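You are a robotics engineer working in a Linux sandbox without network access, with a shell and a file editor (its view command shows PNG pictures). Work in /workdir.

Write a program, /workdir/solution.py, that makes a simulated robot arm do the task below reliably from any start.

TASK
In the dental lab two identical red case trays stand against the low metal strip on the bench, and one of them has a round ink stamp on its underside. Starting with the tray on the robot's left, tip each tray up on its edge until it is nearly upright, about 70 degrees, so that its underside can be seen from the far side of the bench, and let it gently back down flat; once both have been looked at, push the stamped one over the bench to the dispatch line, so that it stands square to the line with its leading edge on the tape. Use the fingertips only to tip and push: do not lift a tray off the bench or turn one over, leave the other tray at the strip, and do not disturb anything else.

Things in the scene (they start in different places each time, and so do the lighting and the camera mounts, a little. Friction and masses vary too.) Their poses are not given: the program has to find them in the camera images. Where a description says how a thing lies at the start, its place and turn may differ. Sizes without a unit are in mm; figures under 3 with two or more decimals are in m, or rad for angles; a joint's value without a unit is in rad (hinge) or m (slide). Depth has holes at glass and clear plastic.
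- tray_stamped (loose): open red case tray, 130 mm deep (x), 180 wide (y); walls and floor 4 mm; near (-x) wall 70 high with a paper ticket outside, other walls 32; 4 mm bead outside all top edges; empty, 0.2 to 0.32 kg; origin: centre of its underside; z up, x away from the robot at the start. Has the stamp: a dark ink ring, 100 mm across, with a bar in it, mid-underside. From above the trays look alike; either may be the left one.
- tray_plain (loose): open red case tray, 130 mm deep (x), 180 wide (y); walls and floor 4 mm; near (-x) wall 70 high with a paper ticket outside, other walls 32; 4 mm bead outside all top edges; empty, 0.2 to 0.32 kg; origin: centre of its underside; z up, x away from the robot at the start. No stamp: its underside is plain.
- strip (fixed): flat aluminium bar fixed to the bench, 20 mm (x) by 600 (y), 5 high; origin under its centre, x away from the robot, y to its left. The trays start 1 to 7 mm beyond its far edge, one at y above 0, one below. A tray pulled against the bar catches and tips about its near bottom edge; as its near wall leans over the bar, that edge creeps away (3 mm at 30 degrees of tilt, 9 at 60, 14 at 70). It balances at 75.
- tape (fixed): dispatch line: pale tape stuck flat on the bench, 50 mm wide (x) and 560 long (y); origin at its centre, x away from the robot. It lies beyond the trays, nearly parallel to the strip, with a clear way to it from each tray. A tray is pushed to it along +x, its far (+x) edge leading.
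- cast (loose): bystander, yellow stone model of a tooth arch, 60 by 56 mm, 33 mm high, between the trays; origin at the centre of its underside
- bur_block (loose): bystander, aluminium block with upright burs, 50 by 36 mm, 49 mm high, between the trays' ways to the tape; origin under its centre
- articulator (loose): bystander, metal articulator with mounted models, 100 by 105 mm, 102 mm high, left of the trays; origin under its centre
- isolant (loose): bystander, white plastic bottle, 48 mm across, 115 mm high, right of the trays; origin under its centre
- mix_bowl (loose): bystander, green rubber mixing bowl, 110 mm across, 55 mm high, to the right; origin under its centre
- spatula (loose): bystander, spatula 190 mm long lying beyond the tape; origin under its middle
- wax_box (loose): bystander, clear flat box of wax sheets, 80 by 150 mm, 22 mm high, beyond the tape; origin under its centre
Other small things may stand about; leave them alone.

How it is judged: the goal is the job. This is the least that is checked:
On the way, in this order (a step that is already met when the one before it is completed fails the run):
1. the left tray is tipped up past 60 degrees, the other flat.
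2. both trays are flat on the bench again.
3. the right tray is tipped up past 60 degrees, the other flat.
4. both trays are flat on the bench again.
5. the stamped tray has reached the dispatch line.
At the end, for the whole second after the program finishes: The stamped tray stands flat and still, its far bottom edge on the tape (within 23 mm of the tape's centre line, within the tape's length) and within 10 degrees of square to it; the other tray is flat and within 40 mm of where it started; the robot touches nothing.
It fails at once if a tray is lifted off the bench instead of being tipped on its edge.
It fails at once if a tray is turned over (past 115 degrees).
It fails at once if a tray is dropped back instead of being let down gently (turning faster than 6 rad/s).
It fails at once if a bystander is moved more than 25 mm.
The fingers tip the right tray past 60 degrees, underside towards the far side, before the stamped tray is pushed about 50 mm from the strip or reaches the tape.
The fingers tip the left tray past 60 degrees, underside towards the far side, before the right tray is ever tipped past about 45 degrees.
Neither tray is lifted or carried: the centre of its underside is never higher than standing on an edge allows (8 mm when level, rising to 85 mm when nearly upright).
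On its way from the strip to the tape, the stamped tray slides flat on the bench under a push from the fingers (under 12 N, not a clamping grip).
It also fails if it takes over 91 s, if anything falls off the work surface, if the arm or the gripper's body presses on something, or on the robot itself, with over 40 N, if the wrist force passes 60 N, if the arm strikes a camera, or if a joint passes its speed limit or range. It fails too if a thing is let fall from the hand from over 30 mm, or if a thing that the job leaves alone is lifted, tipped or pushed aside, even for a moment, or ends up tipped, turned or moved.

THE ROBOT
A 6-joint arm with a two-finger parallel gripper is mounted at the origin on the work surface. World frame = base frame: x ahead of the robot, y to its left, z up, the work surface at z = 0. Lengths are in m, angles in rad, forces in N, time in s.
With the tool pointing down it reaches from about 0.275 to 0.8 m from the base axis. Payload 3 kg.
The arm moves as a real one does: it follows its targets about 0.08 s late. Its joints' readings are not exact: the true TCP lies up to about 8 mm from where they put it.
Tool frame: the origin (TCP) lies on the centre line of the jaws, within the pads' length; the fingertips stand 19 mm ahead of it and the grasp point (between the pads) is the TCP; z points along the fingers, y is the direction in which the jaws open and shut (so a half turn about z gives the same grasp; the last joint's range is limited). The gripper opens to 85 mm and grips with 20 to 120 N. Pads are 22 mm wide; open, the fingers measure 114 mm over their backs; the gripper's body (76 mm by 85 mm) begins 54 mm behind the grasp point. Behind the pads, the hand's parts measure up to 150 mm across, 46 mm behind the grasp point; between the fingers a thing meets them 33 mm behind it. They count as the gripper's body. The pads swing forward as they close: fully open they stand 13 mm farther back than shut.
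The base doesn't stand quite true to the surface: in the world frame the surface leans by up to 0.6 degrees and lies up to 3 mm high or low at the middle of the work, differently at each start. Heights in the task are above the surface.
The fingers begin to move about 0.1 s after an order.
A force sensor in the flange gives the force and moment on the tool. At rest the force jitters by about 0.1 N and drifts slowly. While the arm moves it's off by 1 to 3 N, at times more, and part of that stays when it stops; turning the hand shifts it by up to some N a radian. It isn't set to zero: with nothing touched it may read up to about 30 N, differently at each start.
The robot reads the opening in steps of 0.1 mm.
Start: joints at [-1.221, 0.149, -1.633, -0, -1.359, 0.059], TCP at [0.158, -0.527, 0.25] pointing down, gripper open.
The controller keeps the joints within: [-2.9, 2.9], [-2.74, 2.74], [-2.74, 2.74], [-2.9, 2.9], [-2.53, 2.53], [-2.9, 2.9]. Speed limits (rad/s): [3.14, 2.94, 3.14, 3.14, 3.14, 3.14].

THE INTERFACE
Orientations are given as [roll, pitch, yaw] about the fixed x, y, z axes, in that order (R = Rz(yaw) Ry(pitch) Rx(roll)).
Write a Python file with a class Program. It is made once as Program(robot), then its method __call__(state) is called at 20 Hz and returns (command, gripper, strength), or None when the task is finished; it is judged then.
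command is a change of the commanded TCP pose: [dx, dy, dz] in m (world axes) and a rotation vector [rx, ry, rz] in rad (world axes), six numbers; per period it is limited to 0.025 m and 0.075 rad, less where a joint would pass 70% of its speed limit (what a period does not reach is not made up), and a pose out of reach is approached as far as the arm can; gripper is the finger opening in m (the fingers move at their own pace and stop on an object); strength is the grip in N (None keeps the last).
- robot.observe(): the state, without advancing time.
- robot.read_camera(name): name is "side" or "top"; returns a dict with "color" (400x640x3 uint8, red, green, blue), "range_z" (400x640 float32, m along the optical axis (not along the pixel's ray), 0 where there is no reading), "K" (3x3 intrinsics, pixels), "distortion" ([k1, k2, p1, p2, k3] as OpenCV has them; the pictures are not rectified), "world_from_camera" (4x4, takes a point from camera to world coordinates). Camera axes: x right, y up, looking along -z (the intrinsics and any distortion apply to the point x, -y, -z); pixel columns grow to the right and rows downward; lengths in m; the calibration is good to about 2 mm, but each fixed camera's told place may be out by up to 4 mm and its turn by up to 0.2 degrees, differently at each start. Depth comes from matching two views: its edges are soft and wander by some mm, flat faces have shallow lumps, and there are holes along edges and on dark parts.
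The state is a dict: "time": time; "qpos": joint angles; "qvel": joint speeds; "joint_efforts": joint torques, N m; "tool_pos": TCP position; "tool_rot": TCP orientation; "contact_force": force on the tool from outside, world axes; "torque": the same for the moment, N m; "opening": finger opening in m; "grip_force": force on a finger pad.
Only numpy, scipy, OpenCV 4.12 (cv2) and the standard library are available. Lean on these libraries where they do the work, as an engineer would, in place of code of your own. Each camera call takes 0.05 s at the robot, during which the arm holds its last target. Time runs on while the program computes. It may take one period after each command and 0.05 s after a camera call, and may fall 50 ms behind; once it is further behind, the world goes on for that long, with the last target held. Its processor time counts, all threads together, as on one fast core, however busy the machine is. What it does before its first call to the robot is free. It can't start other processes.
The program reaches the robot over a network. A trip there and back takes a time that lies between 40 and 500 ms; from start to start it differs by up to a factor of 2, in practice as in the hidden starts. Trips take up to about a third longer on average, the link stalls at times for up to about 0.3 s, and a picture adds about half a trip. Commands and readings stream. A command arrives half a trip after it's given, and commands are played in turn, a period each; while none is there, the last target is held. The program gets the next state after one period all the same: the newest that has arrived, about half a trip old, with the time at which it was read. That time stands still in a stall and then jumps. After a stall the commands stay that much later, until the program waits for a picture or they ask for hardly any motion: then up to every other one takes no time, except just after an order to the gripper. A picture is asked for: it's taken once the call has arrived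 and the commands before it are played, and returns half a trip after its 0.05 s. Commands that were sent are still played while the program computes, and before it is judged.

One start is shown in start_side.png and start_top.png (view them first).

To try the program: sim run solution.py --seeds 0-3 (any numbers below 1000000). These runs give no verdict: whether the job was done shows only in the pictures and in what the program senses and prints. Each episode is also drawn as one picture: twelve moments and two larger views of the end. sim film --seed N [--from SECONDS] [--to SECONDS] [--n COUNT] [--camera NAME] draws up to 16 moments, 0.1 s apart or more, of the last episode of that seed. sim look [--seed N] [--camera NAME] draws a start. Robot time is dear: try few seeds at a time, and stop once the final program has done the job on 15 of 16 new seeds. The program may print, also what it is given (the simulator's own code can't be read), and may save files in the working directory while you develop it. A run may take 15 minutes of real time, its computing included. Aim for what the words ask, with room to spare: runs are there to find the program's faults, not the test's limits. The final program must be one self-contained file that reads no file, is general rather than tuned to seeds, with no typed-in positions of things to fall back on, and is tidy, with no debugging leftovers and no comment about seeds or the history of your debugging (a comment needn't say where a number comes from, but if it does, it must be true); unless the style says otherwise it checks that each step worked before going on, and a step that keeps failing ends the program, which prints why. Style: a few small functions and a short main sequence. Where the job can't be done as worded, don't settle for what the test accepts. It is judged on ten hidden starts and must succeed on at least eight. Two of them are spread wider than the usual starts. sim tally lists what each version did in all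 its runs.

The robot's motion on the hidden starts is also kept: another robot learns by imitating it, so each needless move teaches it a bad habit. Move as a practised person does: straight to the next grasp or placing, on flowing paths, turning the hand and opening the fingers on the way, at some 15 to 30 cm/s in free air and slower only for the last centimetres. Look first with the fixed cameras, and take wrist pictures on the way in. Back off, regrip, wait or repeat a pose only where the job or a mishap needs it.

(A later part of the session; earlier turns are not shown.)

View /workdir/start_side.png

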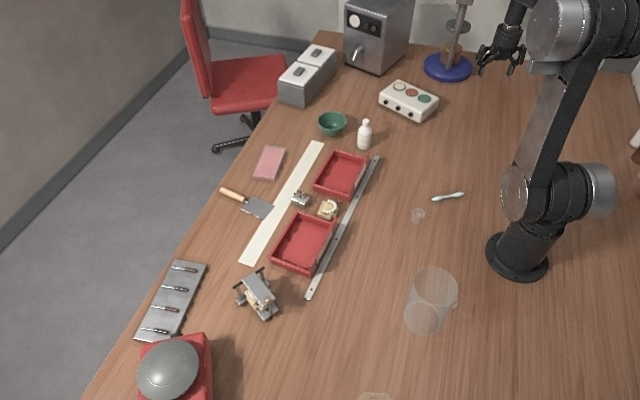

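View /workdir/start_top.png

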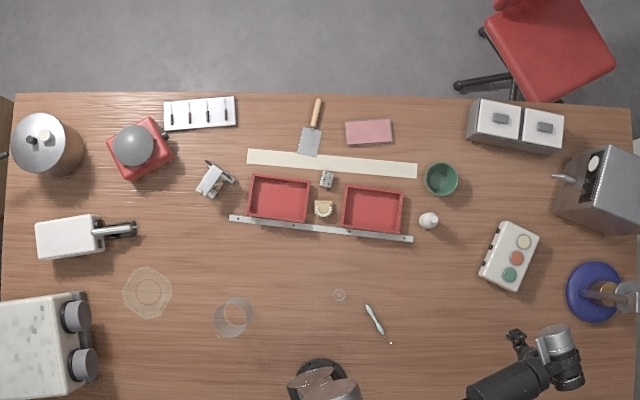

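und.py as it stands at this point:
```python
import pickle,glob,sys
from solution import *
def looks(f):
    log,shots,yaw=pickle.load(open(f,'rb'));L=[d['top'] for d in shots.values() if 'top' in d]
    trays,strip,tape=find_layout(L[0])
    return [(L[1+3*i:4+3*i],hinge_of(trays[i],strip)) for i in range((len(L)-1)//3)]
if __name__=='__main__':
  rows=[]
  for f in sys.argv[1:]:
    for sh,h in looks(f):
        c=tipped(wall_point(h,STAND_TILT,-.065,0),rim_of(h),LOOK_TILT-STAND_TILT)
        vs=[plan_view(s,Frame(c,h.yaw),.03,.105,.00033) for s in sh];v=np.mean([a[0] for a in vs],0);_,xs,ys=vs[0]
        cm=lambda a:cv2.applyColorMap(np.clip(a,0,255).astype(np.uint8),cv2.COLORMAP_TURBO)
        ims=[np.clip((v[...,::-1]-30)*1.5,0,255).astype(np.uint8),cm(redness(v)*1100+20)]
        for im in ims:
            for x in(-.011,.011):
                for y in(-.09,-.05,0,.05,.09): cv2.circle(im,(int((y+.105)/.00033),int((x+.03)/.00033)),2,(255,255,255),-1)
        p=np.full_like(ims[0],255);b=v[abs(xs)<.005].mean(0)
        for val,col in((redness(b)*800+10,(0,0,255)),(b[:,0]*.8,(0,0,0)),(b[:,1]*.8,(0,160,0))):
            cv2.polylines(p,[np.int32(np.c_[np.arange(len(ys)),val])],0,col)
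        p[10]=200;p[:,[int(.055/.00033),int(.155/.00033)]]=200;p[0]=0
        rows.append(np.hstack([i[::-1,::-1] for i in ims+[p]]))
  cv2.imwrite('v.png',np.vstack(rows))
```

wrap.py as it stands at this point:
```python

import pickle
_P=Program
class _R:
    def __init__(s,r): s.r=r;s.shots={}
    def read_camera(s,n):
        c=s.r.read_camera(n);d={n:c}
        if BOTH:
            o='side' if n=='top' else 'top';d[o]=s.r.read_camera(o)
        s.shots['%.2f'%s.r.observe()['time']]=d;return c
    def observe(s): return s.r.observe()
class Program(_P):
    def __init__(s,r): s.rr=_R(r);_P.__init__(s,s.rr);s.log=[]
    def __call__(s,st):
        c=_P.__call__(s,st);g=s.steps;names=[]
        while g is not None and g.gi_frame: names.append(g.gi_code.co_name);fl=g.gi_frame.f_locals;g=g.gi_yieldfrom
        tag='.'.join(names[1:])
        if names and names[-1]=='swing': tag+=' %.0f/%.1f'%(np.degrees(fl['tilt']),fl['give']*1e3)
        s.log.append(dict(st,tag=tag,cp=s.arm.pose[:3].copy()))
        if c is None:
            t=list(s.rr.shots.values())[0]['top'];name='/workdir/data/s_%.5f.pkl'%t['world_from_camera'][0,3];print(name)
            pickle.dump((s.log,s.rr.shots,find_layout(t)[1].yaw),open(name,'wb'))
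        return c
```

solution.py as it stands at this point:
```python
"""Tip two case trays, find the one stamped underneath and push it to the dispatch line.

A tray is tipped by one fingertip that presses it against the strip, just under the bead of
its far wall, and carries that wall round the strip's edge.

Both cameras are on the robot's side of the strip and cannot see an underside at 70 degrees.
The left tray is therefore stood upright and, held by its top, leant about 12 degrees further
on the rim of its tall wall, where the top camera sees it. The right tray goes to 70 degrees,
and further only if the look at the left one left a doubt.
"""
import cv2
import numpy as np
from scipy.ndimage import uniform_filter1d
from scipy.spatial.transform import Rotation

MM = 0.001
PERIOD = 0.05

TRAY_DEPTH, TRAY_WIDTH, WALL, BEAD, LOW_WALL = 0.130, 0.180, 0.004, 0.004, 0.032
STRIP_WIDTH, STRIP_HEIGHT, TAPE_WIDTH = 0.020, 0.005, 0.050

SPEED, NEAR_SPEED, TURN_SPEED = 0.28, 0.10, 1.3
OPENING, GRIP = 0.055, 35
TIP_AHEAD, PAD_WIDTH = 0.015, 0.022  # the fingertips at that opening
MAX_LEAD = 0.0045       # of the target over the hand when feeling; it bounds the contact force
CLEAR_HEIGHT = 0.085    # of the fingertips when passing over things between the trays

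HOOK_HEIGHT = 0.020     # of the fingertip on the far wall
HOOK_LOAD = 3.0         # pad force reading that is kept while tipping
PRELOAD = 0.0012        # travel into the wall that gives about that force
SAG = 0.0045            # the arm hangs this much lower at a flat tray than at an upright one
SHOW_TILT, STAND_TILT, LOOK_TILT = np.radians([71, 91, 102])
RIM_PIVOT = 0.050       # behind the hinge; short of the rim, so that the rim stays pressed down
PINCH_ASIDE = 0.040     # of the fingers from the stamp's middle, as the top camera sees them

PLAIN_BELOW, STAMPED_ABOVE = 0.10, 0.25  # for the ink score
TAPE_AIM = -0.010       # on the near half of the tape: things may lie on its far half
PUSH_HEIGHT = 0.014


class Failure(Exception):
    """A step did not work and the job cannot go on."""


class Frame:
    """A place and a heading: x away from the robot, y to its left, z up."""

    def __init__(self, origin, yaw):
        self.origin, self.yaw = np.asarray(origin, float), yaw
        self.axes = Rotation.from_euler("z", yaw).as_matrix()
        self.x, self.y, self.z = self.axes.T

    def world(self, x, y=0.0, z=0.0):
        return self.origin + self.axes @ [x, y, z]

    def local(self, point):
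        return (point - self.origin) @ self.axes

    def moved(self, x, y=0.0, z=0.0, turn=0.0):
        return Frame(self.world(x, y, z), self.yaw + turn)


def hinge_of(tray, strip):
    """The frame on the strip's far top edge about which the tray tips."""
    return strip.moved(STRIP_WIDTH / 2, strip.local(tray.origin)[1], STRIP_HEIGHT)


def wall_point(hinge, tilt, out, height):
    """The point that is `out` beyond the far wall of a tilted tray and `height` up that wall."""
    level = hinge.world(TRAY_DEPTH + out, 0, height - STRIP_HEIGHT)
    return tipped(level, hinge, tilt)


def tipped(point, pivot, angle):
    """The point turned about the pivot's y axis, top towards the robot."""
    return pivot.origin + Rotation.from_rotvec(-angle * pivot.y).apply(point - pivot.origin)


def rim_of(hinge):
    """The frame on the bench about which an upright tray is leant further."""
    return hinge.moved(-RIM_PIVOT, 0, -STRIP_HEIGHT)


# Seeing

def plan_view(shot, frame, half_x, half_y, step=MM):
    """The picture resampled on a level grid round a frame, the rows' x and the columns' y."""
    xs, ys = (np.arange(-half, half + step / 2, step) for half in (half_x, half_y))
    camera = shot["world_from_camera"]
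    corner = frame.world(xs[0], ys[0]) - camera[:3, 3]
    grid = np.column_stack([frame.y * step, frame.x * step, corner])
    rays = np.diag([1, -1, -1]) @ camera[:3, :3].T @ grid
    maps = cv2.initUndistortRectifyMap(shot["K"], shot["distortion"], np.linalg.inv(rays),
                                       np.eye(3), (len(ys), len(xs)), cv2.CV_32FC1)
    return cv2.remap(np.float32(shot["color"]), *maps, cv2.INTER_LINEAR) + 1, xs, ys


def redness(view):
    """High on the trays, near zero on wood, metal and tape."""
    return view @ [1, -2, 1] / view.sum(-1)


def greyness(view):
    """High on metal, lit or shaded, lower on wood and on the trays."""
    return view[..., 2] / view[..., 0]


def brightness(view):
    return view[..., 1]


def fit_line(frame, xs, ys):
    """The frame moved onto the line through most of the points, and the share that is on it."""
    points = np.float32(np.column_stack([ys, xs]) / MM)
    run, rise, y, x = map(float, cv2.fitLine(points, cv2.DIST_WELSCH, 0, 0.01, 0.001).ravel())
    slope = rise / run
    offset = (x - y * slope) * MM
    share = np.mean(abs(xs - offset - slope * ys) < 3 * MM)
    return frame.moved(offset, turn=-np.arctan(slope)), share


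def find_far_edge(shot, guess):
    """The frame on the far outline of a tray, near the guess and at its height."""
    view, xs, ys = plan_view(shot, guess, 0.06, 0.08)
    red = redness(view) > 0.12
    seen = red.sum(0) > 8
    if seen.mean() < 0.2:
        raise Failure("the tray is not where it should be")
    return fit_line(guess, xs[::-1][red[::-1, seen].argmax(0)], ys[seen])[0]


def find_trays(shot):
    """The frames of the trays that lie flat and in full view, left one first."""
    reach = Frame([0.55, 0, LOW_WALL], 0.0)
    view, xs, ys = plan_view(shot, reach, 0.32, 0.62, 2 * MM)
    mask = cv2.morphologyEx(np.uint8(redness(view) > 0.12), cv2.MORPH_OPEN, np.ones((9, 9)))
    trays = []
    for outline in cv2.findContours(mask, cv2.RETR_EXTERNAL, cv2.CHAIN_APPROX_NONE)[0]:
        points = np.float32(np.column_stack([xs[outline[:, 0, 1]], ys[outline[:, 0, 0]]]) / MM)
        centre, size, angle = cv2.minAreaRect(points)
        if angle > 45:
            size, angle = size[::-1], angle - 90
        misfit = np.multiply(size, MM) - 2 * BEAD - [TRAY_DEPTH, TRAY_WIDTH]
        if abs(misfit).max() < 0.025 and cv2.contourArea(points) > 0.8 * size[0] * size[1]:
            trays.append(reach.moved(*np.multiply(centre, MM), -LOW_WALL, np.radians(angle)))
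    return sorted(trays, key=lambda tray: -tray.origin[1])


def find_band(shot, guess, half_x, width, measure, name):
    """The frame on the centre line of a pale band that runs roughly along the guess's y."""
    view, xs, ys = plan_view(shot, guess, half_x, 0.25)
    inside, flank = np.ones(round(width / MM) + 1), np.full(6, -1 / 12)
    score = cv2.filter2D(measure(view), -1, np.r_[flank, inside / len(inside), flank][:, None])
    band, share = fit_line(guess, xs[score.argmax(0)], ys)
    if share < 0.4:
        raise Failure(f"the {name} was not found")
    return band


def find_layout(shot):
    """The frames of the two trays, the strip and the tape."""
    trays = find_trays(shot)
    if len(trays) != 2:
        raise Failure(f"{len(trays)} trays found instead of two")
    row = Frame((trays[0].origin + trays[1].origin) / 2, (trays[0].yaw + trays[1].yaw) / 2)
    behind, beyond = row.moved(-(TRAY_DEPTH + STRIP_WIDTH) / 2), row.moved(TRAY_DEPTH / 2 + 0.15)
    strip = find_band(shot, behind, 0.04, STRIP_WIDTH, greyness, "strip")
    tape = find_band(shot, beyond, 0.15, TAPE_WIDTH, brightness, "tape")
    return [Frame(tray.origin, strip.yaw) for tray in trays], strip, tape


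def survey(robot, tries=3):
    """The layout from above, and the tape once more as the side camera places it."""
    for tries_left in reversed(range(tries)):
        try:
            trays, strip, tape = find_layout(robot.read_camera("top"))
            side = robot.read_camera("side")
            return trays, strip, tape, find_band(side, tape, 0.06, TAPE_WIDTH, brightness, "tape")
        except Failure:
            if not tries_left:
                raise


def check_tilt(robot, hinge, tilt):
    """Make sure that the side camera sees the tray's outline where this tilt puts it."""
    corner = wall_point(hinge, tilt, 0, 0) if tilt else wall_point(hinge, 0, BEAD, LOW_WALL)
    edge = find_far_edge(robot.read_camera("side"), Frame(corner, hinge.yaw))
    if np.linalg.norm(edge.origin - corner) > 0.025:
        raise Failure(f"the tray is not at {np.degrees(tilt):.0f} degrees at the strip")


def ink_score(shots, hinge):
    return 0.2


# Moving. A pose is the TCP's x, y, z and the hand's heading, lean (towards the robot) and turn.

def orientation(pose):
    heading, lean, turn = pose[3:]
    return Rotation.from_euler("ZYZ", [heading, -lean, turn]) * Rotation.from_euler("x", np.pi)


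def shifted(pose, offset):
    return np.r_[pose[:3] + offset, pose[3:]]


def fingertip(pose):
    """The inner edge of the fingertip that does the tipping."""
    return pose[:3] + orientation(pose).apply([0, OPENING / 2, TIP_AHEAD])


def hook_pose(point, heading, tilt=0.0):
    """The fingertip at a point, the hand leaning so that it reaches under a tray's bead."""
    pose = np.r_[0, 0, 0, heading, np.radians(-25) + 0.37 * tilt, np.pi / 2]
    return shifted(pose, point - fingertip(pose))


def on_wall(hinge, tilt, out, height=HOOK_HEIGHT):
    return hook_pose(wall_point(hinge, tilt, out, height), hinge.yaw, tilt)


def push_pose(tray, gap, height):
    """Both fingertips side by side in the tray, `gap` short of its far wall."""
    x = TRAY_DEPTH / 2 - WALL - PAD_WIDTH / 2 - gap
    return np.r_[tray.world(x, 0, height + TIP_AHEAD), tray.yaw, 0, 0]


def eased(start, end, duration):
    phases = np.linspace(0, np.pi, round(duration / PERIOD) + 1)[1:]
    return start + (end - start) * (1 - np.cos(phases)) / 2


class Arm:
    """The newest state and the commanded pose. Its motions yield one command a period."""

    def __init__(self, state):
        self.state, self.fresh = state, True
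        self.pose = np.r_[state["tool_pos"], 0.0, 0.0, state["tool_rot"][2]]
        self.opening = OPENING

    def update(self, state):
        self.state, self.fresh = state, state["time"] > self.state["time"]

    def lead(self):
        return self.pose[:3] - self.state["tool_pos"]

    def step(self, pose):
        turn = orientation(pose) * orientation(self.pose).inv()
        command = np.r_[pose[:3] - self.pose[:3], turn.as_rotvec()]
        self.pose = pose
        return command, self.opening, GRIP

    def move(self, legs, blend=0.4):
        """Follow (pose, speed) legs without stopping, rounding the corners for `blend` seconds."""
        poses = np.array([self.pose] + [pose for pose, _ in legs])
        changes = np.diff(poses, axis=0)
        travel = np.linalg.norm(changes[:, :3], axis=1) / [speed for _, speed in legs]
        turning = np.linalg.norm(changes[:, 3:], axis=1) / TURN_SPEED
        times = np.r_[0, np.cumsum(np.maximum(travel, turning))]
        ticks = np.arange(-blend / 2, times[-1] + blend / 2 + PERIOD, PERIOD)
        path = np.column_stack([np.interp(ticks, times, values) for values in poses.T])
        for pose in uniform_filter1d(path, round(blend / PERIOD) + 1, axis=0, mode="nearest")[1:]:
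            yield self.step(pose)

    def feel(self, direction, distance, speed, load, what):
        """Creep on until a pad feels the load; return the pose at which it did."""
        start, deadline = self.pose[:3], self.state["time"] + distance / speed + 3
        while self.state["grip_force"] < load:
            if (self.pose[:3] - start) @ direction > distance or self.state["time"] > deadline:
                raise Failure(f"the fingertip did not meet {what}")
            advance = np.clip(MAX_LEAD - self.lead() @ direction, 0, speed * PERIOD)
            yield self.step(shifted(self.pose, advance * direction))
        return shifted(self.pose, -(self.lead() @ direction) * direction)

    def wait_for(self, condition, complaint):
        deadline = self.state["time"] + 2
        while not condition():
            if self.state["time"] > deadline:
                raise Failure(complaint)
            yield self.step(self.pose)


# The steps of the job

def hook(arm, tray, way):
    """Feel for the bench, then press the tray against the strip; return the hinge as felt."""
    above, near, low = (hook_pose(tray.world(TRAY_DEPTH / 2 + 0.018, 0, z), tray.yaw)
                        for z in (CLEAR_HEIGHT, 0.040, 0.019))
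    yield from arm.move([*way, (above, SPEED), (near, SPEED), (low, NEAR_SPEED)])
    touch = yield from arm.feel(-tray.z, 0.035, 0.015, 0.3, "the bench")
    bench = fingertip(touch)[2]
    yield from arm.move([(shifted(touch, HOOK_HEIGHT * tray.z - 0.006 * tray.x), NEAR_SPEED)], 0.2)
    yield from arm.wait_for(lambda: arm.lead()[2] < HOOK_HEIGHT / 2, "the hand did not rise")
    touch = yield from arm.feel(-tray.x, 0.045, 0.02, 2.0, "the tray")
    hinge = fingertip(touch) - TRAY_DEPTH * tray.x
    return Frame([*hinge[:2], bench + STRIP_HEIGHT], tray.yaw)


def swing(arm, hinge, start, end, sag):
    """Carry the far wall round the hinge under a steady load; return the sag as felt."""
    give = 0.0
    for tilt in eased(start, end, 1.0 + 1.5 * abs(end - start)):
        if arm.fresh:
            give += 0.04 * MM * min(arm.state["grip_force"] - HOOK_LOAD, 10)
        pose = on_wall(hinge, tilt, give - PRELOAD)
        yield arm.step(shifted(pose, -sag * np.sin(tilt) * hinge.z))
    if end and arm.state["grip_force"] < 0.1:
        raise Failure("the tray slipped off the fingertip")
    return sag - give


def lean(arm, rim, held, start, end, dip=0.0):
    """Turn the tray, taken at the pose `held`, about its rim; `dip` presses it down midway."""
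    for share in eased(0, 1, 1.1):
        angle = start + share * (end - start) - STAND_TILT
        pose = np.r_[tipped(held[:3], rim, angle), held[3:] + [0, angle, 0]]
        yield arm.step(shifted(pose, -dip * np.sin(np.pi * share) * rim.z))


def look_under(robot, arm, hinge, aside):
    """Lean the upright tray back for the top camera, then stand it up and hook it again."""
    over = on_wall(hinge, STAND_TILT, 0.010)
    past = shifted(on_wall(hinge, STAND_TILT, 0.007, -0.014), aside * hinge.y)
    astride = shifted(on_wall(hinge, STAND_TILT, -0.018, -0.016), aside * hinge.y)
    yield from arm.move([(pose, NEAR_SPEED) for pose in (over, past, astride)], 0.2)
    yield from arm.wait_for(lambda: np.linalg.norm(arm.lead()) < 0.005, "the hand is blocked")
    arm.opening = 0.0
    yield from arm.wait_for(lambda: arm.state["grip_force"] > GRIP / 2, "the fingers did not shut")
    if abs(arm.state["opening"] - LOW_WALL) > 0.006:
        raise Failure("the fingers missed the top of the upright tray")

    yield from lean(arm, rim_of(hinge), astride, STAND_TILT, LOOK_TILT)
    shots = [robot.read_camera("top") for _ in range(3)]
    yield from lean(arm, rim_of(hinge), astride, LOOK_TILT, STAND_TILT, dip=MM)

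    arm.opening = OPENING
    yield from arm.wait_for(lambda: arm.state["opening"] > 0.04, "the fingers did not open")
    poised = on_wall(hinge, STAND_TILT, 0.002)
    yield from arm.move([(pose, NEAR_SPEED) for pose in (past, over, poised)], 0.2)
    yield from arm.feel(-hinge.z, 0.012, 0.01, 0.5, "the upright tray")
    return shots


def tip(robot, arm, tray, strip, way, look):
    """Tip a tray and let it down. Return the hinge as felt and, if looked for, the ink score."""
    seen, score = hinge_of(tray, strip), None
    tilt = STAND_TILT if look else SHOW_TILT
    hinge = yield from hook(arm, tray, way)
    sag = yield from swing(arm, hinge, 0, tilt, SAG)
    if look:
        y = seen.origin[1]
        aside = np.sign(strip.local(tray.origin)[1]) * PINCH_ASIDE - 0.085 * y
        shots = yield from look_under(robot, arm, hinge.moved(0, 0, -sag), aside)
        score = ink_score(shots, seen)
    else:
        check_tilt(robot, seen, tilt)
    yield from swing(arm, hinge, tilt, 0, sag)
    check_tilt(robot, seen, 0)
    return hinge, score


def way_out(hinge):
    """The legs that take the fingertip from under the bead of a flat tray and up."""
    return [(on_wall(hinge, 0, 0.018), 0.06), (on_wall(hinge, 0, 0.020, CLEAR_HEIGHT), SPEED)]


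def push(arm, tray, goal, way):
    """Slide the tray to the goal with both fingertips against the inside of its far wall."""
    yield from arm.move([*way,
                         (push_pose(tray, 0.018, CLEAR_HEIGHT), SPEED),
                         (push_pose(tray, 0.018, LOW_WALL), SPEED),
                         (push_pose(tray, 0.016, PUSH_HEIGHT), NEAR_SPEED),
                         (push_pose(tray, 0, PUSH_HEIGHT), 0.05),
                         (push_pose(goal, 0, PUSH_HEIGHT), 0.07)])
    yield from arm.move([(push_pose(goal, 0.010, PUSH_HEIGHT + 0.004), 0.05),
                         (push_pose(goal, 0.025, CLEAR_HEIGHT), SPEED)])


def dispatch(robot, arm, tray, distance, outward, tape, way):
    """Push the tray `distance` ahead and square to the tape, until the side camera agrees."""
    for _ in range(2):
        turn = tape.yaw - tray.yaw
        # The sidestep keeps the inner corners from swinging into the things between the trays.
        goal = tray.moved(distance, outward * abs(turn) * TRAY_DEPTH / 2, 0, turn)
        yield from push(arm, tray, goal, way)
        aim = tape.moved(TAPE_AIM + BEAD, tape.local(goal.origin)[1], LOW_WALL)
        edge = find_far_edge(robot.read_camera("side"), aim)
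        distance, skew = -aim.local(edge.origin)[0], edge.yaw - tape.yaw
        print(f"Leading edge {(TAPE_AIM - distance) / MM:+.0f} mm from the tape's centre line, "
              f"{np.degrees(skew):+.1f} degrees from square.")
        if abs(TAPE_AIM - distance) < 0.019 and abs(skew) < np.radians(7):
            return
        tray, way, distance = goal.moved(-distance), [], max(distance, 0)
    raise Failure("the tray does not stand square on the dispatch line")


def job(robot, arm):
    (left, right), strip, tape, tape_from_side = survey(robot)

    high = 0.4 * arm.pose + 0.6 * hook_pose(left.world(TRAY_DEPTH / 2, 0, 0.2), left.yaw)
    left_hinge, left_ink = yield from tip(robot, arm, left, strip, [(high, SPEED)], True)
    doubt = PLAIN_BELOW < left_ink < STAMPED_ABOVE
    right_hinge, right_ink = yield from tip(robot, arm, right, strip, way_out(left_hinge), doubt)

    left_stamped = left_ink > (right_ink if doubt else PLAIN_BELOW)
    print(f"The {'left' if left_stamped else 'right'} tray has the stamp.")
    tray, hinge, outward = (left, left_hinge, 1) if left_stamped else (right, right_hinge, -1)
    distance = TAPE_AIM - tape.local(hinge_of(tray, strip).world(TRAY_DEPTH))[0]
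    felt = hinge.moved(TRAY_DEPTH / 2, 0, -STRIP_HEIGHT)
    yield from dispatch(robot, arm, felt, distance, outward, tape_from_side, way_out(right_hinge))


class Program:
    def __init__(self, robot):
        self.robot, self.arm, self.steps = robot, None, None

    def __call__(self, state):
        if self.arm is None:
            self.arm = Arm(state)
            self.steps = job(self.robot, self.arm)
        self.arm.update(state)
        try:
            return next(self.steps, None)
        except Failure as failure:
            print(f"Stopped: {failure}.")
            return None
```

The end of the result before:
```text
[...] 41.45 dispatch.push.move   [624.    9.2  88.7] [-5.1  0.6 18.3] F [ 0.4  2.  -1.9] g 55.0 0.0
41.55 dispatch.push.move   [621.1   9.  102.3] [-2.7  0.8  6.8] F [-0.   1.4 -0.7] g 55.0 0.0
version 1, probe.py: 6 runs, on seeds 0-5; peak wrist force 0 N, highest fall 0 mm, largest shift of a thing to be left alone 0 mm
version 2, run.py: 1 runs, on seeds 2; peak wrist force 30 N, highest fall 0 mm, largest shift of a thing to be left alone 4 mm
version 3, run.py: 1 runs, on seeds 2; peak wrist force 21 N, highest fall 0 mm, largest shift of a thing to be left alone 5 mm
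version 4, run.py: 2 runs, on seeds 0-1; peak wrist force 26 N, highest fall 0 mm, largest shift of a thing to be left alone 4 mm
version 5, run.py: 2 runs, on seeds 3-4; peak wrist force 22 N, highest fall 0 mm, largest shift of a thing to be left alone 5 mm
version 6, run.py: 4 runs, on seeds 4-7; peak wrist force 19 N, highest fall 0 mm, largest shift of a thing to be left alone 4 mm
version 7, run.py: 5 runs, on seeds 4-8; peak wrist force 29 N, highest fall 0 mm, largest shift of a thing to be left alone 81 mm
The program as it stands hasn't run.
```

```bash
cd /workdir; python3 - <<'E'
s=open('solution.py').read()
def rep(a,b):
    global s
    assert s.count(a)==1,a
    s=s.replace(a,b)
rep('''def ink_score(shots, hinge):
    return 0.2
''','''def ink_score(shot, hinge, outward):
    """How much less red a leaning underside is where the stamp would be than beside it.

    Glare hides most of the ink's darkness at so flat a view. Only the half of the underside
    that is clear of the fingers is used. None if its margin does not look like a tray.
    """
    view, _, ys = plan_view(shot, hinge.moved(*STAMP_AT), 0.005, TRAY_WIDTH / 2)
    inward = -outward * ys
    stamp, margin = (view[:, (inward > near) & (inward < far)].mean((0, 1))
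                     for near, far in ((0.0, 0.042), (0.056, 0.072)))
    return 1 - (stamp @ RED) / (margin @ RED) if redness(margin) > 0.06 else None
''')
rep("view @ [1, -2, 1] /","view @ RED /")
rep("PLAIN_BELOW, STAMPED_ABOVE = 0.10, 0.25  # for the ink score\n","""STAMP_AT = (-0.005, 0.0, 0.074)  # the middle of the leaning underside, from the hinge

RED = np.array([1, -2, 1])       # weights of the colour channels
INK_LEVEL, INK_DOUBT = 0.12, 0.05  # the ink score that means a stamp, and the doubtful range round it
""")
rep("as the top camera sees them\n\n","as the top camera sees them\nFINGERS_ABOVE = 0.125   # the height of their knuckles above the stamp's middle\n")
rep('''    give = 0.0
''','''    give = np.zeros(3)
''')
rep('''            give += 0.04 * MM * min(arm.state["grip_force"] - HOOK_LOAD, 10)
        pose = on_wall(hinge, tilt, give - PRELOAD)
        yield arm.step(shifted(pose, -sag * np.sin(tilt) * hinge.z))''','''            radial = np.cos(tilt) * hinge.x + np.sin(tilt) * hinge.z
            give += 0.04 * MM * min(arm.state["grip_force"] - HOOK_LOAD, 5) * radial
        pose = on_wall(hinge, tilt, -PRELOAD)
        yield arm.step(shifted(pose, give - sag * np.sin(tilt) * hinge.z))''')
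rep("return sag - give\n","return sag - give[2]\n")
rep('shots = [robot.read_camera("top") for _ in range(3)]','shot = robot.read_camera("top")')
rep("return shots","return shot")
a=s.index("def tip(");b=s.index("def way_out")
s=s[:a]+'''def tip(robot, arm, scene, side, way, look):
    """Tip a tray and let it down. Return the hinge as felt and, if looked for, the ink score."""
    tray = scene.trays[side]
    seen, score = hinge_of(tray, scene.strip), None
    tilt = STAND_TILT if look else SHOW_TILT
    hinge = yield from hook(arm, tray, way)
    sag = yield from swing(arm, hinge, 0, tilt, SAG)
    if look:
        _, across, up = seen.moved(*STAMP_AT).local(scene.top_camera)
        aside = side * PINCH_ASIDE + FINGERS_ABOVE * across / up
        shot = yield from look_under(robot, arm, hinge.moved(0, 0, -sag), aside)
        score = ink_score(shot, seen, side)
    else:
        check_tilt(robot, seen, tilt)
    yield from swing(arm, hinge, tilt, 0, sag)
    check_tilt(robot, seen, 0)
    return hinge, score


def stamped_side(left_ink, right_ink):
    """The side of the stamped tray, or None if the ink scores so far do not settle it."""
    evidence = sum(side * (ink - INK_LEVEL)
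                   for side, ink in ((LEFT, left_ink), (RIGHT, right_ink)) if ink is not None)
    if abs(evidence) < INK_DOUBT:
        return None
    return LEFT if evidence > 0 else RIGHT


'''+s[b:]
a=s.index("def job(");b=s.index("class Program")
s=s[:a]+'''def job(robot, arm):
    scene = survey(robot)
    hinges = {}

    left = scene.trays[LEFT]
    high = 0.4 * arm.pose + 0.6 * hook_pose(left.world(TRAY_DEPTH / 2, 0, 0.2), left.yaw)
    hinges[LEFT], left_ink = yield from tip(robot, arm, scene, LEFT, [(high, SPEED)], look=True)
    hinges[RIGHT], right_ink = yield from tip(robot, arm, scene, RIGHT, way_out(hinges[LEFT]),
                                              look=stamped_side(left_ink, None) is None)

    side = stamped_side(left_ink, right_ink)
    if side is None:
        raise Failure("the stamp could not be made out on either tray")
    print(f"The {'left' if side == LEFT else 'right'} tray has the stamp.")

    far_edge = hinge_of(scene.trays[side], scene.strip).world(TRAY_DEPTH)
    distance = TAPE_AIM - scene.tape.local(far_edge)[0]
    tray = hinges[side].moved(TRAY_DEPTH / 2, 0, -STRIP_HEIGHT)
    yield from dispatch(robot, arm, tray, distance, side, scene.side_tape, way_out(hinges[RIGHT]))


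'''+s[b:]
rep('''            trays, strip, tape = find_layout(robot.read_camera("top"))
            side = robot.read_camera("side")
            return trays, strip, tape, find_band(side, tape, 0.06, TAPE_WIDTH, brightness, "tape")
''','''            top, side = robot.read_camera("top"), robot.read_camera("side")
            (left, right), strip, tape = find_layout(top)
            side_tape = find_band(side, tape, 0.06, TAPE_WIDTH, brightness, "tape")
            return Scene({LEFT: left, RIGHT: right}, strip, tape, side_tape,
                         top["world_from_camera"][:3, 3])
''')
rep('"""\nimport cv2','"""\nfrom collections import namedtuple\n\nimport cv2')
rep("PERIOD = 0.05\n","PERIOD = 0.05\nLEFT, RIGHT = 1, -1\n")
rep("PUSH_HEIGHT = 0.014\n",'PUSH_HEIGHT = 0.014\n\nScene = namedtuple("Scene", "trays strip tape side_tape top_camera")\n')
rep("INK_LEVEL, INK_DOUBT = 0.12, 0.05  # the ink score that means a stamp, and the doubtful range round it","INK_LEVEL = 0.12        # the ink score that parts stamped from plain\nINK_DOUBT = 0.05        # scores this near to it settle nothing")
rep("RED = np.array([1, -2, 1])       #","RED = (1, -2, 1)        #")
rep("about 12 degrees","about 11 degrees")
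s=s.replace("outward","side")
open('solution.py','w').write(s)
E
cat >> wrap.py <<'E'
_ink=ink_score
def ink_score(*a):
    v=_ink(*a);print('ink',v);return v
E
python3 - <<'E'
import os;os.chdir('/workdir')
from und import *
for f in sorted(glob.glob('data/s_*')): print(f,[[round(ink_score(s,h,1-2*i),2) for s in sh] for i,(sh,h) in enumerate(looks(f))])
E
mkdir -p data/pairs; mv data/s_* data/pairs; (cat solution.py; echo BOTH=1; cat wrap.py) > run.py; sim run run.py --seeds 9-12
cat > stat.py.txt <<'E'
import pickle,glob,itertools,os
from solution import *
rows=[]
for f in sorted(glob.glob('/workdir/data/s_*')):
    log,shots,_=pickle.load(open(f,'rb'));q=np.array([l['qpos'] for l in log]);s=f[-11:]+' q6 %.2f q3 %.2f'%(q[:,5].min(),q[:,2].min())
    for k,g in itertools.groupby(log,lambda l:l['tag'].split(' ')[0]):
        g=list(g)
        if k.endswith('under.move'): f0=g[-1]['contact_force'][2]
        if k.endswith('swing'): a=[l['grip_force'] for l in g[4:-3]];s+=' swing %.1f-%.1f'%(min(a),max(a))
        if k.endswith('lean'): a=[l['contact_force'][2]-f0 for l in g];s+=' lean %.0f-%.0f'%(min(a),max(a))
    print(s)
    L=list(shots.values());trays,strip,tape=find_layout(L[0]['top']);u8=lambda v:np.clip(v[::-1,::-1,::-1],0,255).astype(np.uint8)
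    r=[]
    for n in('top','side'):
        if n not in L[-1]: continue
        tp=find_band(next(d[n] for d in L if n in d),tape,.06,.05,brightness,'t')
        im=u8(plan_view(L[-1][n],tp.moved(-.1,0,.03),.16,.32)[0]).copy();im[[56-23,56,56+23],::5]=(255,0,0);r.append(im)
    sh=L[-3]['side'];T=sh['world_from_camera'];p=(trays[1].world(-.05,0,.06)-T[:3,3])@T[:3,:3]*[1,-1,-1];u=sh['K']@(p/p[2])
    r.append(cv2.resize(cv2.getRectSubPix(sh['color'][...,::-1].copy(),(107,107),(round(u[0]),round(u[1]))),(321,321),interpolation=2))
    rows.append(np.hstack(r))
cv2.imwrite('v.png',np.vstack(rows))
E
python3 stat.py.txt
```

```text
data/s_0.42173.pkl [[np.float64(0.28), np.float64(0.23), np.float64(0.23)], [np.float64(-0.01), np.float64(-0.01), np.float64(-0.0)]]
data/s_0.44092.pkl [[np.float64(0.04), np.float64(0.0), np.float64(0.01)], [np.float64(0.24), np.float64(0.23), np.float64(0.24)]]
data/s_0.44162.pkl [[np.float64(0.23), np.float64(0.24), np.float64(0.24)], [np.float64(-0.01), np.float64(0.0), np.float64(0.01)]]
data/s_0.46811.pkl [[np.float64(-0.05), np.float64(-0.02), np.float64(-0.02)], [np.float64(0.27), np.float64(0.28), np.float64(0.29)]]
data/s_0.47982.pkl [[np.float64(-0.0), np.float64(-0.02), np.float64(-0.03)], [np.float64(0.26), np.float64(0.27), np.float64(0.28)]]
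seed 9: stopped at 7.37 s: the program stopped with an error, or used up its computing time (7.37 s)
  peaks (forces smoothed over 0.04 s; joint_speed as a share of its limit): {'wrist_N': 17.83, 'joint_speed': 0.25}
  printed:
    Traceback (most recent call last):
      File "/workdir/run.py", line 481, in __call__
        if names and names[-1]=='swing': tag+=' %.0f/%.1f'%(np.degrees(fl['tilt']),fl['give']*1e3)
                                              ~~~~~~~~~~~~^~~~~~~~~~~~~~~~~~~~~~~~~~~~~~~~~~~~~~~~
    TypeError: only length-1 arrays can be converted to Python scalars
seed 10: stopped at 6.78 s: the program stopped with an error, or used up its computing time (6.78 s)
  peaks (forces smoothed over 0.04 s; joint_speed as a share of its limit): {'wrist_N': 16.96, 'joint_speed': 0.23}
  printed:
    Traceback (most recent call last):
      File "/workdir/run.py", line 481, in __call__
        if names and names[-1]=='swing': tag+=' %.0f/%.1f'%(np.degrees(fl['tilt']),fl['give']*1e3)
                                              ~~~~~~~~~~~~^~~~~~~~~~~~~~~~~~~~~~~~~~~~~~~~~~~~~~~~
    TypeError: only length-1 arrays can be converted to Python scalars
seed 11: stopped at 6.70 s: the program stopped with an error, or used up its computing time (6.7 s)
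  peaks (forces smoothed over 0.04 s; joint_speed as a share of its limit): {'wrist_N': 18.55, 'joint_speed': 0.22}
  printed:
    Traceback (most recent call last):
      File "/workdir/run.py", line 481, in __call__
        if names and names[-1]=='swing': tag+=' %.0f/%.1f'%(np.degrees(fl['tilt']),fl['give']*1e3)
                                              ~~~~~~~~~~~~^~~~~~~~~~~~~~~~~~~~~~~~~~~~~~~~~~~~~~~~
    TypeError: only length-1 arrays can be converted to Python scalars
seed 12: stopped at 7.02 s: the program stopped with an error, or used up its computing time (7.02 s)
  peaks (forces smoothed over 0.04 s; joint_speed as a share of its limit): {'wrist_N': 16.95, 'joint_speed': 0.24}
  printed:
    Traceback (most recent call last):
      File "/workdir/run.py", line 481, in __call__
        if names and names[-1]=='swing': tag+=' %.0f/%.1f'%(np.degrees(fl['tilt']),fl['give']*1e3)
                                              ~~~~~~~~~~~~^~~~~~~~~~~~~~~~~~~~~~~~~~~~~~~~~~~~~~~~
    TypeError: only length-1 arrays can be converted to Python scalars
seed 9 drawn, picture: /workdir/pics/film_25_9.png
seed 10 drawn, picture: /workdir/pics/film_25_10.png
seed 11 drawn, picture: /workdir/pics/film_25_11.png
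seed 12 drawn, picture: /workdir/pics/film_25_12.png
4 run
Traceback (most recent call last):
  File "/workdir/stat.py.txt", line 21, in <module>
    cv2.imwrite('v.png',np.vstack(rows))
                        ~~~~~~~~~^^^^^^
ValueError: need at least one array to concatenate
```

```bash
cd /workdir; sed -i "/names\[-1\]=='swing'/d; s/fl=g.gi_frame.f_locals;//" wrap.py; (cat solution.py; echo BOTH=1; cat wrap.py) > run.py; sim run run.py --seeds 9 | tee o.txt; grep -q Leading o.txt && sim run run.py --seeds 10-12; python3 stat.py.txt
```

View /workdir/v.png

```text
seed 9: ran (41.88 s, 0.08 s of it while the program computed)
  peaks (forces smoothed over 0.04 s; joint_speed as a share of its limit): {'wrist_N': 24.09, 'joint_speed': 0.38}
  printed:
    ink 0.029089033833307854
    The right tray has the stamp.
    Leading edge -22 mm from the tape's centre line, -13.0 degrees from square.
    Leading edge -22 mm from the tape's centre line, -13.1 degrees from square.
    Stopped: the tray does not stand square on the dispatch line.
    /workdir/data/s_0.45035.pkl
seed 9 drawn, picture: /workdir/pics/film_26_9.png
1 run
seed 10: ran (38.3 s)
  peaks (forces smoothed over 0.04 s; joint_speed as a share of its limit): {'wrist_N': 25.32, 'joint_speed': 0.52}
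  printed:
    ink 0.24229891830938444
    The left tray has the stamp.
    Leading edge -16 mm from the tape's centre line, -5.7 degrees from square.
    /workdir/data/s_0.47808.pkl
seed 11: ran (38.11 s)
  peaks (forces smoothed over 0.04 s; joint_speed as a share of its limit): {'wrist_N': 27.51, 'joint_speed': 0.52}
  printed:
    ink 0.246822977946501
    The left tray has the stamp.
    Leading edge -15 mm from the tape's centre line, +0.3 degrees from square.
    /workdir/data/s_0.43259.pkl
seed 12: ran (37.87 s, 0.07 s of it while the program computed)
  peaks (forces smoothed over 0.04 s; joint_speed as a share of its limit): {'wrist_N': 25.11, 'joint_speed': 0.55}
  printed:
    ink 0.22446318022978307
    The left tray has the stamp.
    Leading edge -11 mm from the tape's centre line, +3.6 degrees from square.
    /workdir/data/s_0.44105.pkl
seed 10 drawn, picture: /workdir/pics/film_29_10.png
seed 11 drawn, picture: /workdir/pics/film_29_11.png
seed 12 drawn, picture: /workdir/pics/film_29_12.png
3 run
0.43259.pkl q6 -1.90 q3 -2.24 swing 0.9-5.3 lean 6-22 swing 1.1-15.5 swing 0.4-4.9
0.44105.pkl q6 -1.61 q3 -2.14 swing 1.1-4.8 lean 7-24 swing 2.1-12.8 swing 0.6-4.2
0.45035.pkl q6 -1.87 q3 -2.26 swing 1.5-4.8 lean 9-24 swing 1.5-13.0 swing 1.1-5.1
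0.47808.pkl q6 -1.90 q3 -2.23 swing 1.6-5.4 lean 9-23 swing 1.5-13.7 swing 1.2-5.3
```

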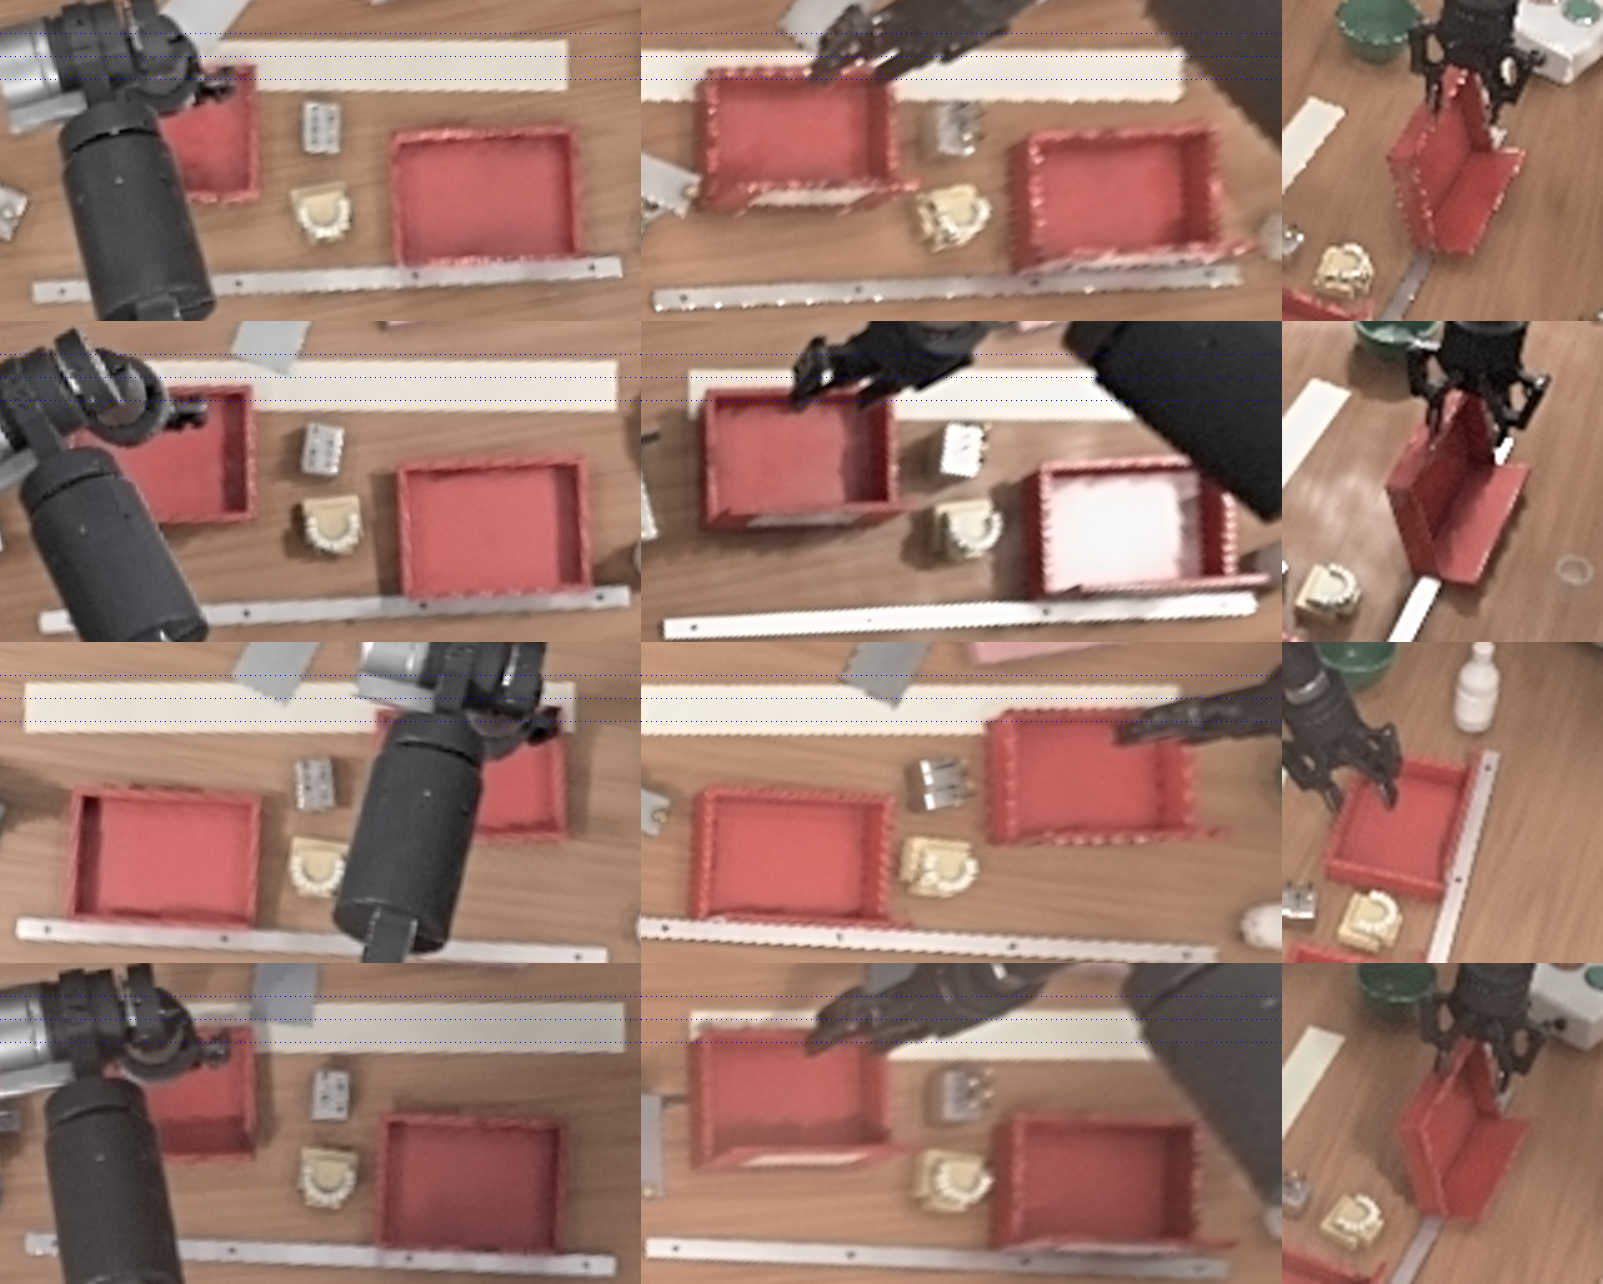

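```bash
cd /workdir; cp solution.py old.py; python3 - <<'E'
s=open('solution.py').read()
def rep(a,b):
    global s
    assert s.count(a)==1,a
    s=s.replace(a,b)
a=s.index("def find_far_edge");b=s.index("def find_band")
s=s[:a]+'''def far_outline(shot, guess, half_y):
    """The x and y, in the guess's frame and at its height, of the farthest red points."""
    view, xs, ys = plan_view(shot, guess, 0.06, half_y)
    red = redness(view) > TRAY_RED
    seen = red.sum(0) > 3
    return xs[::-1][red[::-1].argmax(0)][seen], ys[seen]


def find_trays(shot):
    """The frames of the flat trays, left one first. Only rims count: glare can whiten a floor."""
    reach = Frame([0.55, 0, LOW_WALL], 0.0)
    view, xs, ys = plan_view(shot, reach, 0.32, 0.62, 2 * MM)
    mask = cv2.morphologyEx(np.uint8(redness(view) > TRAY_RED), cv2.MORPH_CLOSE, np.ones((3, 3)))
    trays = []
    for outline in cv2.findContours(mask, cv2.RETR_EXTERNAL, cv2.CHAIN_APPROX_NONE)[0]:
        points = np.float32(np.column_stack([xs[outline[:, 0, 1]], ys[outline[:, 0, 0]]]) / MM)
        centre, size, angle = cv2.minAreaRect(points)
        if angle > 45:
            size, angle = size[::-1], angle - 90
        misfit = np.multiply(size, MM) - 2 * BEAD - [TRAY_DEPTH, TRAY_WIDTH]
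        if abs(misfit).max() > 0.03 or cv2.contourArea(cv2.convexHull(points)) < 0.8 * np.prod(size):
            continue
        tray = reach.moved(*np.multiply(centre, MM), -LOW_WALL, np.radians(angle))
        x, y = ((points - centre) * MM @ tray.axes[:2, :2]).T
        low_sides = np.percentile(y[abs(x) < 0.05], [15, 85])
        trays.append(tray.moved(0, low_sides.mean()))
    return sorted(trays, key=lambda tray: -tray.origin[1])


'''+s[b:]
a=s.index("def check_tilt");b=s.index("def ink_score")
s=s[:a]+'''def check_tilt(robot, hinge, tilt):
    """Make sure that a camera sees the tray's far outline where this tilt puts it."""
    corner = wall_point(hinge, tilt, 0, 0) if tilt else wall_point(hinge, 0, BEAD, LOW_WALL)
    for camera in ("side", "top"):
        xs, _ = far_outline(robot.read_camera(camera), Frame(corner, hinge.yaw), TRAY_WIDTH / 2)
        if len(xs) > 20 and abs(np.percentile(xs, 85)) < 0.02:
            return
    raise Failure(f"the tray is not at {np.degrees(tilt):.0f} degrees at the strip")


def find_leading_edge(robot, tape, tray):
    """How far the tray's leading edge is beyond the tape's centre line, and how far off square."""
    on_line = tape.moved(BEAD, tape.local(tray.origin)[1] + 0.02, LOW_WALL)
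    xs, ys = far_outline(robot.read_camera("side"), on_line, 0.055)
    if len(xs) < 20:
        raise Failure("the pushed tray is not to be seen at the tape")
    edge, _ = fit_line(on_line, xs, ys)
    return on_line.local(edge.origin)[0], edge.yaw - tape.yaw


'''+s[b:]
a=s.index("        aim = tape.moved(");b=s.index('    raise Failure("the tray does not stand')
s=s[:a]+'''        offset, skew = find_leading_edge(robot, tape, goal)
        print(f"Leading edge {offset / MM:+.0f} mm from the tape's centre line, "
              f"{np.degrees(skew):+.1f} degrees from square.")
        if abs(offset) < 0.02 and abs(skew) < np.radians(7):
            return
        tray, way, distance = goal.moved(offset - TAPE_AIM), [], max(TAPE_AIM - offset, 0)
'''+s[b:]
rep("push_pose(goal, 0.025, CLEAR_HEIGHT)","push_pose(goal, 0.065, 0.12)")
rep("INK_LEVEL = ","TRAY_RED = 0.12         # the redness that parts a tray from the bench\nINK_LEVEL = ")
rep("on_wall(hinge, tilt, -PRELOAD)","on_wall(hinge, tilt, -PRELOAD - MID_PRELOAD * np.sin(2 * tilt))")
rep("SAG = 0.0045 ","MID_PRELOAD = 0.0007    # added in mid-swing, where the force tends to drop\nSAG = 0.0045 ")
rep("# the arm hangs this much lower at a flat tray than at an upright one","# an upright tray's top is felt about this much lower than its size says")
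rep("goal.moved(offset - TAPE_AIM), [], max","goal.moved(min(offset - TAPE_AIM, 0)), [], 2 * max") if 0 else None
open('solution.py','w').write(s)
E
python3 - <<'E'
import os;os.chdir('/workdir')
import pickle,glob,old,solution as S,numpy as np,cv2
for f in sorted(glob.glob('data/p_*')+glob.glob('data/s_*')+glob.glob('data/pairs/*')):
    d=pickle.load(open(f,'rb'));t=d['top'] if 'p_' in f else list(d[1].values())[0]['top']
    a=old.find_layout(t);b=S.find_layout(t)
    g=dict(t);im=t['color'].copy();m=cv2.erode(np.uint8(S.redness(im+1.)>.12),np.ones((7,7)));im[m>0]=250;g['color']=im;c=S.find_layout(g)
    print(f,[(x.local(y.origin)[:2]*1e3).round(1) for k in(b,c) for x,y in zip(a[0],k[0])],round(np.degrees(a[1].yaw-b[1].yaw),2))
E
sed -n '/^def dispatch/,/^def job/p' solution.py
```

```text
data/p_0.4386.pkl [array([-0.2,  1.1]), array([-0. , -1.3]), array([-0.2,  1.1]), array([-0. , -1.3])] 0.01
def dispatch(robot, arm, tray, distance, side, tape, way):
    """Push the tray `distance` ahead and square to the tape, until the side camera agrees."""
    for _ in range(2):
        turn = tape.yaw - tray.yaw
        # The sidestep keeps the inner corners from swinging into the things between the trays.
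        goal = tray.moved(distance, side * abs(turn) * TRAY_DEPTH / 2, 0, turn)
        yield from push(arm, tray, goal, way)
        offset, skew = find_leading_edge(robot, tape, goal)
        print(f"Leading edge {offset / MM:+.0f} mm from the tape's centre line, "
              f"{np.degrees(skew):+.1f} degrees from square.")
        if abs(offset) < 0.02 and abs(skew) < np.radians(7):
            return
        tray, way, distance = goal.moved(offset - TAPE_AIM), [], max(TAPE_AIM - offset, 0)
    raise Failure("the tray does not stand square on the dispatch line")


def job(robot, arm):
Traceback (most recent call last):
  File "<stdin>", line 6, in <module>
  File "/workdir/solution.py", line 180, in find_layout
    strip = find_band(shot, behind, 0.04, STRIP_WIDTH, greyness, "strip")
  File "/workdir/solution.py", line 169, in find_band
    raise Failure(f"the {name} was not found")
solution.Failure: the strip was not found
```

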